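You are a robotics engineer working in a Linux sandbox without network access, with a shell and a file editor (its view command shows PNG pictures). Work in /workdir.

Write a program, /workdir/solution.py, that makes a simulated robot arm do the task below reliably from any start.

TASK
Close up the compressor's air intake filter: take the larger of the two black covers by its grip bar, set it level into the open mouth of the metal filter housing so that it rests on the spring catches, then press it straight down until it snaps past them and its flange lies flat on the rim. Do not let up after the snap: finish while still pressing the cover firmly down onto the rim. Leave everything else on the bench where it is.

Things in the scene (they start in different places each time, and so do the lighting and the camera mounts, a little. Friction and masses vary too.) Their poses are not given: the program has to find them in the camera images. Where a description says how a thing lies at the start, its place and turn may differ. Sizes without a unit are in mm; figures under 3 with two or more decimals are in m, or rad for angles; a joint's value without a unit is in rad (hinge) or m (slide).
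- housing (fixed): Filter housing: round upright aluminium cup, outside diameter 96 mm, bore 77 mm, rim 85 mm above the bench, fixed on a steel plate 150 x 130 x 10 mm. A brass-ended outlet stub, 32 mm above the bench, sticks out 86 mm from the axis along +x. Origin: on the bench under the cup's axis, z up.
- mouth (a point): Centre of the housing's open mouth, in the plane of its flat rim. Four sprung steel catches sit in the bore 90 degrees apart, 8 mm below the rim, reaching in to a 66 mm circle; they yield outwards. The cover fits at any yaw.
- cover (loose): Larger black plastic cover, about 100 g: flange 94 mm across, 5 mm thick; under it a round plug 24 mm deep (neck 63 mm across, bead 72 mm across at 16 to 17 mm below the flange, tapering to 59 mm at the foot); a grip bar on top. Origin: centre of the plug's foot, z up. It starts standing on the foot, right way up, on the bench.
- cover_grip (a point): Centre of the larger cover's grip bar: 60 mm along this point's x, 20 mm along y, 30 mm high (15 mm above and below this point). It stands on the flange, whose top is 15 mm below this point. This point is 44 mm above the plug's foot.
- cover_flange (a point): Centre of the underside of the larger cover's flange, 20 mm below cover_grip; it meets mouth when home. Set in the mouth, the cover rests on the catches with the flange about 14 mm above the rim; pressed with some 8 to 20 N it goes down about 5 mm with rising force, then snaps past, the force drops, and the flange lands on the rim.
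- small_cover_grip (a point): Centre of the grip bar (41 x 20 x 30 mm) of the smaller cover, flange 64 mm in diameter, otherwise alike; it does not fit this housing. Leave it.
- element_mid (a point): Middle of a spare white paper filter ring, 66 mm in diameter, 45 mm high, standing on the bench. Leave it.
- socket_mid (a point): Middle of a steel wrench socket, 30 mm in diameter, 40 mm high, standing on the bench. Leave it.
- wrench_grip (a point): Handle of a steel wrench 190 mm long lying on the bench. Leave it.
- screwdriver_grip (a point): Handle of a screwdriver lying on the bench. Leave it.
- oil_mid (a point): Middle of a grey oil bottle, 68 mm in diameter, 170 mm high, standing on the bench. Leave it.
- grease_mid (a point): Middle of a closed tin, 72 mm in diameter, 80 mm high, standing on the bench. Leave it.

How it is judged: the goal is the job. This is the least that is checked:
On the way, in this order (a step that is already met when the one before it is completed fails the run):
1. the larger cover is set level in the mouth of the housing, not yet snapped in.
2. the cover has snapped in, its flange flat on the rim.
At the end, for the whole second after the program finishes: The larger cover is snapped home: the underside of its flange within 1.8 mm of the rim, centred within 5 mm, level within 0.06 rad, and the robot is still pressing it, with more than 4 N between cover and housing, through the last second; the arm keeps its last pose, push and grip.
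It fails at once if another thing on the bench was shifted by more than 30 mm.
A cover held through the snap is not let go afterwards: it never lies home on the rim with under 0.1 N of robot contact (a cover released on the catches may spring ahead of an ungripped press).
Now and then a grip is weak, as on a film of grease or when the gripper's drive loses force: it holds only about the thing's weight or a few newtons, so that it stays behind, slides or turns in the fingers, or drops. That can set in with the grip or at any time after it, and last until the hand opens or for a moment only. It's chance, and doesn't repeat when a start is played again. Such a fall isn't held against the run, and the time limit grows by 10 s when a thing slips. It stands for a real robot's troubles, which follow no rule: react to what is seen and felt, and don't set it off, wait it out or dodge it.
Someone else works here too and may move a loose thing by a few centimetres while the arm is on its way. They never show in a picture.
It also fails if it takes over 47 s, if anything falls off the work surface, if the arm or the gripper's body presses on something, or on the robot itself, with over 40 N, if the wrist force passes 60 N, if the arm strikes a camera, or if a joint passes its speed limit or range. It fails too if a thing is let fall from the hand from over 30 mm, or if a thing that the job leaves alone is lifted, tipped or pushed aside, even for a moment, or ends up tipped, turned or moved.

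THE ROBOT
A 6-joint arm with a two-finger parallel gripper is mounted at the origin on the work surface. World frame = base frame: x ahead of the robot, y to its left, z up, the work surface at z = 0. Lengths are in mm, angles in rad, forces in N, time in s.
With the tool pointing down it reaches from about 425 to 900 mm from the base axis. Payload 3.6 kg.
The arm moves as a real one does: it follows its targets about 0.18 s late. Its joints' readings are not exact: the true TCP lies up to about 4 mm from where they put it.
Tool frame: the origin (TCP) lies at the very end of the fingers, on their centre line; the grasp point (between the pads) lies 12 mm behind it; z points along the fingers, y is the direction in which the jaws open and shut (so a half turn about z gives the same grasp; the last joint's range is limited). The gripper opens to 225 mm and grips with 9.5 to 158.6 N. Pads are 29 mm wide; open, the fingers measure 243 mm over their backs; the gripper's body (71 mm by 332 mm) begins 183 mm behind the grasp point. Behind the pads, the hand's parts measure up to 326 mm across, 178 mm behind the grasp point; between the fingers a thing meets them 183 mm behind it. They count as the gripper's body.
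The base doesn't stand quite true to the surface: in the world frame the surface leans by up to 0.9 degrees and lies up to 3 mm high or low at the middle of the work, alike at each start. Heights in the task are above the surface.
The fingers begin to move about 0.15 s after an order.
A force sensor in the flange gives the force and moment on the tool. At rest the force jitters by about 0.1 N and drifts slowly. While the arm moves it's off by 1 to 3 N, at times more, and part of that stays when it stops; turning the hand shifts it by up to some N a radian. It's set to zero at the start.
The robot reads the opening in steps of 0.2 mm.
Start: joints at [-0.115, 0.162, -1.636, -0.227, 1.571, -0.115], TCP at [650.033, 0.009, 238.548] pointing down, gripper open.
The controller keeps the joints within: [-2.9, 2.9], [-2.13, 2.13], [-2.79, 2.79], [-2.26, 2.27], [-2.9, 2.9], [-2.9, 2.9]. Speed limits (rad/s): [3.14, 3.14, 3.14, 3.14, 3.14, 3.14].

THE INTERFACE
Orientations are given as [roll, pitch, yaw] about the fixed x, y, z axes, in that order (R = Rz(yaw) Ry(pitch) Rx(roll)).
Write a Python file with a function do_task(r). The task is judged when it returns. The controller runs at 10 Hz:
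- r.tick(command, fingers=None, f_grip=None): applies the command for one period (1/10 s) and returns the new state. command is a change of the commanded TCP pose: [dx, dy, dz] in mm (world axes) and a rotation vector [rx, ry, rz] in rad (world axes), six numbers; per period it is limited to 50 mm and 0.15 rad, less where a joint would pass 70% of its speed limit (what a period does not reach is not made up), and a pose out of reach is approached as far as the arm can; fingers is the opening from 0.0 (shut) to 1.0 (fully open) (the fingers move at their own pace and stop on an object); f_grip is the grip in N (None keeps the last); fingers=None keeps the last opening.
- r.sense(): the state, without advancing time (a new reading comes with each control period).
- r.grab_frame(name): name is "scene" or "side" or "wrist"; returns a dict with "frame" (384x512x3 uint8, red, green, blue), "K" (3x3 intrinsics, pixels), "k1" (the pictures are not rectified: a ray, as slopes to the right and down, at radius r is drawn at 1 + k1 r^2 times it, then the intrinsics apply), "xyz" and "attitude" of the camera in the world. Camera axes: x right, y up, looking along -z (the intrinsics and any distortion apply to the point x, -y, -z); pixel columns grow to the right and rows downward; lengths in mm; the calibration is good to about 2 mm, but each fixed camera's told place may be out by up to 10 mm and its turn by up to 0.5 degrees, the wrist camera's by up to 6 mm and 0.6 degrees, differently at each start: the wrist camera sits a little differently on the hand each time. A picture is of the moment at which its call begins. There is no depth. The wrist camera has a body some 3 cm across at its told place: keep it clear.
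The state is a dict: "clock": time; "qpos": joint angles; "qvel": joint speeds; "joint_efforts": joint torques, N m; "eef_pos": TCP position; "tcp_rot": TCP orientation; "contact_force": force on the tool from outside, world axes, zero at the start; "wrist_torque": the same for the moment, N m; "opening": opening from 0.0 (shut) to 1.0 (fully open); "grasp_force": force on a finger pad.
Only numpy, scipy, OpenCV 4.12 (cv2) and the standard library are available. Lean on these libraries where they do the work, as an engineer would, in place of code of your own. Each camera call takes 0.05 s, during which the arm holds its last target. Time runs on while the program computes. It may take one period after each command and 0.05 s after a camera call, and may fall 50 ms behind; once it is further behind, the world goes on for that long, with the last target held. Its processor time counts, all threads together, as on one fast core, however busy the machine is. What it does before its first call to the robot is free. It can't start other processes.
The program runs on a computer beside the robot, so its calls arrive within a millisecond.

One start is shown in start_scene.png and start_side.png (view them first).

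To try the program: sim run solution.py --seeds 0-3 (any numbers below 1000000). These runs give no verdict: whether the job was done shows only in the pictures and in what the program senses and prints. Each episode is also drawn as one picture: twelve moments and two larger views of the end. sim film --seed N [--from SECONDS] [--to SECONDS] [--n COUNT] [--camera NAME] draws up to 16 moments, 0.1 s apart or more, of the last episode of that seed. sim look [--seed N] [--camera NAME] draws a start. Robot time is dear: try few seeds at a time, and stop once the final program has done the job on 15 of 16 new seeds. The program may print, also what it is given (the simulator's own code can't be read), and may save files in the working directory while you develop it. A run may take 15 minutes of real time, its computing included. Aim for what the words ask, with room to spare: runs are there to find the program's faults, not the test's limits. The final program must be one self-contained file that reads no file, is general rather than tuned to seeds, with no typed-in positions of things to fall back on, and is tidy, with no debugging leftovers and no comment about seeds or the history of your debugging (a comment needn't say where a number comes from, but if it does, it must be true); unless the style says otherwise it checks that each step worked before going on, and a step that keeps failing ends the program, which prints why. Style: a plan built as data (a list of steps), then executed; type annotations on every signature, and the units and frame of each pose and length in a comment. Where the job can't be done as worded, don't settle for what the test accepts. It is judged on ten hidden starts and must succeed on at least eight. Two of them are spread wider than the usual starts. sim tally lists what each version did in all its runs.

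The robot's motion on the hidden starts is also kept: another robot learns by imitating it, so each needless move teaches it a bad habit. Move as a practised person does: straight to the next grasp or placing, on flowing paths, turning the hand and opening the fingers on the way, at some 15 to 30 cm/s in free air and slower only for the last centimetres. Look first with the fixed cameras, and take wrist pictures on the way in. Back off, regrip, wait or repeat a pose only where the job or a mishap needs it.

View /workdir/start_scene.png

View /workdir/start_side.png

```bash
cd /workdir; ls -la; sim --help; sim run --help; sim look --help; nproc; python3 -c "import numpy,scipy,cv2;print(numpy.__version__,scipy.__version__,cv2.__version__)"
```

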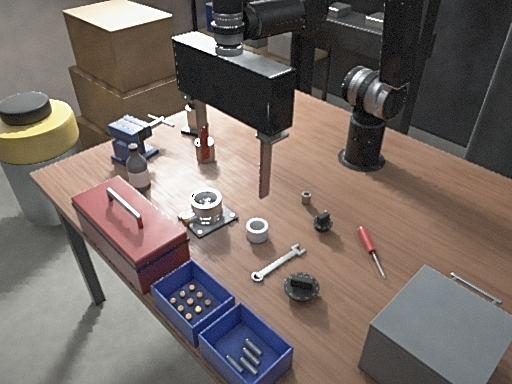

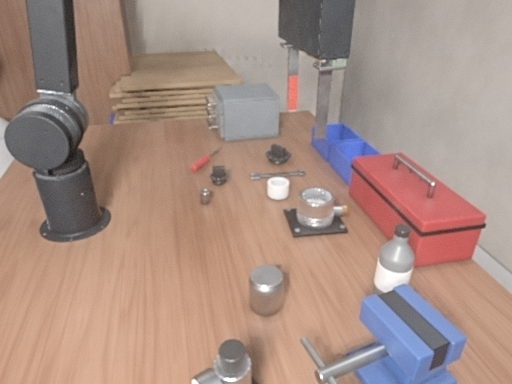

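```text
total 592
drwxr-xr-x  3 agent agent   4096 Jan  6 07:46 .
drwxr-xr-x 23 root  root    4096 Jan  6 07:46 ..
drwxr-xr-x  2 agent agent   4096 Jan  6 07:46 pics
-rw-r--r--  1 agent agent 330311 Jan  1  1970 start_scene.png
-rw-r--r--  1 agent agent 261882 Jan  1  1970 start_side.png
usage: sim [-h] {run,look,film,tally} ...

positional arguments:
  {run,look,film,tally}

options:
  -h, --help            show this help message and exit
usage: sim run [-h] [--seeds SEEDS] [--film] program

positional arguments:
  program

options:
  -h, --help     show this help message and exit
  --seeds SEEDS
  --film
usage: sim look [-h] [--seed SEED] [--camera CAMERA]

options:
  -h, --help       show this help message and exit
  --seed SEED
  --camera CAMERA
4
2.3.5 1.16.1 4.12.0
```

```bash
cd /workdir; for s in 0 1 2; do sim look --seed $s; done; sim look --seed 0 --camera wrist; ls pics; sim tally
```

```text
picture: /workdir/pics/look_1.png
picture: /workdir/pics/look_2.png
picture: /workdir/pics/look_3.png
picture: /workdir/pics/look_4.png
look_1.png
look_2.png
look_3.png
look_4.png
no runs yet
```

View /workdir/pics/look_1.png

View /workdir/pics/look_2.png

View /workdir/pics/look_4.png

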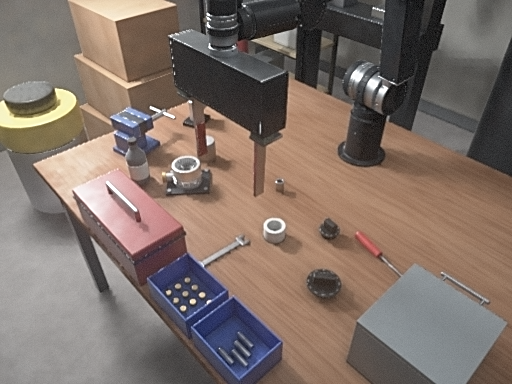

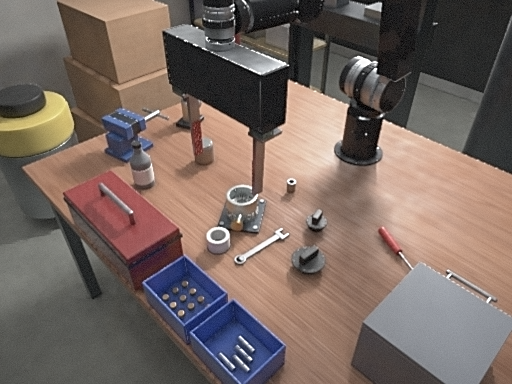

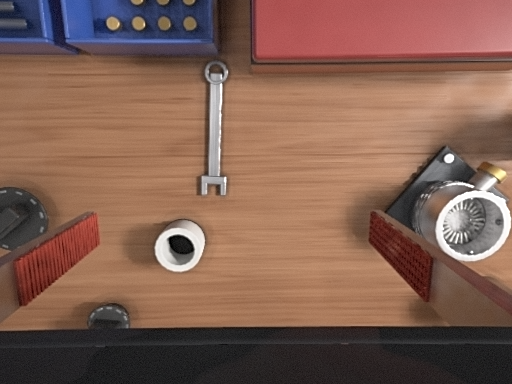

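```bash
cd /workdir; mkdir -p dev data; cat > dev/cap.py <<'E'
import numpy as np, pickle, time, os
def do_task(r):
    out={'s':r.sense()}
    for n in ('scene','side','wrist'):
        out[n]=r.grab_frame(n)
    k=len([f for f in os.listdir('/workdir/data') if f.startswith('start')])
    pickle.dump(out,open(f'/workdir/data/start{k:02d}_{time.time_ns()%100000}.pkl','wb'))
    print(k,out['s'])
    for n in ('scene','side','wrist'):
        print(n,{a:np.round(b,3).tolist() for a,b in out[n].items() if a!='frame'})
E
time sim run dev/cap.py --seeds 0-1; ls data
```

```text
seed 0: ran (1.45 s)
  peaks (forces smoothed over 0.04 s; joint_speed as a share of its limit): {'wrist_N': 0.3, 'joint_speed': 0.0}
  printed:
    1 {'clock': 0.0, 'qpos': array([-0.1153093 ,  0.16183559, -1.63628583, -0.22642029,  1.57080341,
           -0.11533061]), 'qvel': array([ 9.84732703e-04, -5.24293259e-04, -1.88944839e-03, -7.78672503e-04,
           -1.53473429e-03,  6.47878629e-06]), 'joint_efforts': array([-1.96228655e-01, -5.93388169e+01,  4.08338390e+01, -1.11471368e+01,
           -4.26411864e-02,  2.37372748e-02]), 'eef_pos': array([6.49733381e+02, 3.86183496e-02, 2.38041540e+02]), 'tcp_rot': array([-3.14148150e+00,  8.97986049e-04,  2.13634928e-05]), 'contact_force': array([0., 0., 0.]), 'wrist_torque': array([-6.66503297e-05, -9.37791432e-04,  5.67279790e-04]), 'grasp_force': 0.0, 'opening': 0.999933291826025}
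    scene {'K': [[416.816, 0.0, 260.295], [0.0, 416.816, 192.017], [0.0, 0.0, 1.0]], 'k1': -0.023, 'xyz': [1200.816, 696.057, 934.269], 'attitude': [0.867, -0.017, 2.385]}
    side {'K': [[397.78, 0.0, 253.048], [0.0, 397.78, 188.994], [0.0, 0.0, 1.0]], 'k1': 0.029, 'xyz': [280.29, -1034.955, 603.14], 'attitude': [1.09, -0.0, -0.231]}
    wrist {'K': [[362.362, 0.0, 254.326], [0.0, 362.362, 194.598], [0.0, 0.0, 1.0]], 'k1': 0.033, 'xyz': [736.424, -18.861, 534.254], 'attitude': [-0.214, 0.0, -1.568]}
seed 1: ran (1.45 s)
  peaks (forces smoothed over 0.04 s; joint_speed as a share of its limit): {'wrist_N': 0.3, 'joint_speed': 0.0}
  printed:
    0 {'clock': 0.0, 'qpos': array([-0.11529509,  0.16184862, -1.63630565, -0.22643443,  1.57080742,
           -0.11529303]), 'qvel': array([-3.66065182e-04,  4.27925042e-04, -1.60134649e-03, -4.69968243e-05,
            2.22411458e-03,  1.71087551e-03]), 'joint_efforts': array([-1.83467531e-01, -5.94159833e+01,  4.08629643e+01, -1.11383976e+01,
            2.23866640e-02,  5.49985397e-02]), 'eef_pos': array([6.49729303e+02, 4.98906966e-02, 2.38025118e+02]), 'tcp_rot': array([-3.14147539e+00,  9.16100365e-04, -2.01169931e-06]), 'contact_force': array([0., 0., 0.]), 'wrist_torque': array([0.01086954, 0.00724594, 0.00409576]), 'grasp_force': 0.0, 'opening': 0.999933291826025}
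    scene {'K': [[416.816, 0.0, 260.295], [0.0, 416.816, 192.017], [0.0, 0.0, 1.0]], 'k1': -0.023, 'xyz': [1205.158, 675.99, 891.96], 'attitude': [0.874, -0.013, 2.366]}
    side {'K': [[397.78, 0.0, 253.048], [0.0, 397.78, 188.994], [0.0, 0.0, 1.0]], 'k1': 0.029, 'xyz': [280.033, -1021.105, 618.099], 'attitude': [1.074, 0.031, -0.249]}
    wrist {'K': [[362.362, 0.0, 254.326], [0.0, 362.362, 194.598], [0.0, 0.0, 1.0]], 'k1': 0.033, 'xyz': [736.423, -18.874, 534.248], 'attitude': [-0.214, 0.0, -1.568]}
2 run
start00_79504.pkl
start01_51942.pkl

real	0m2.169s
user	0m0.028s
sys	0m0.006s
```

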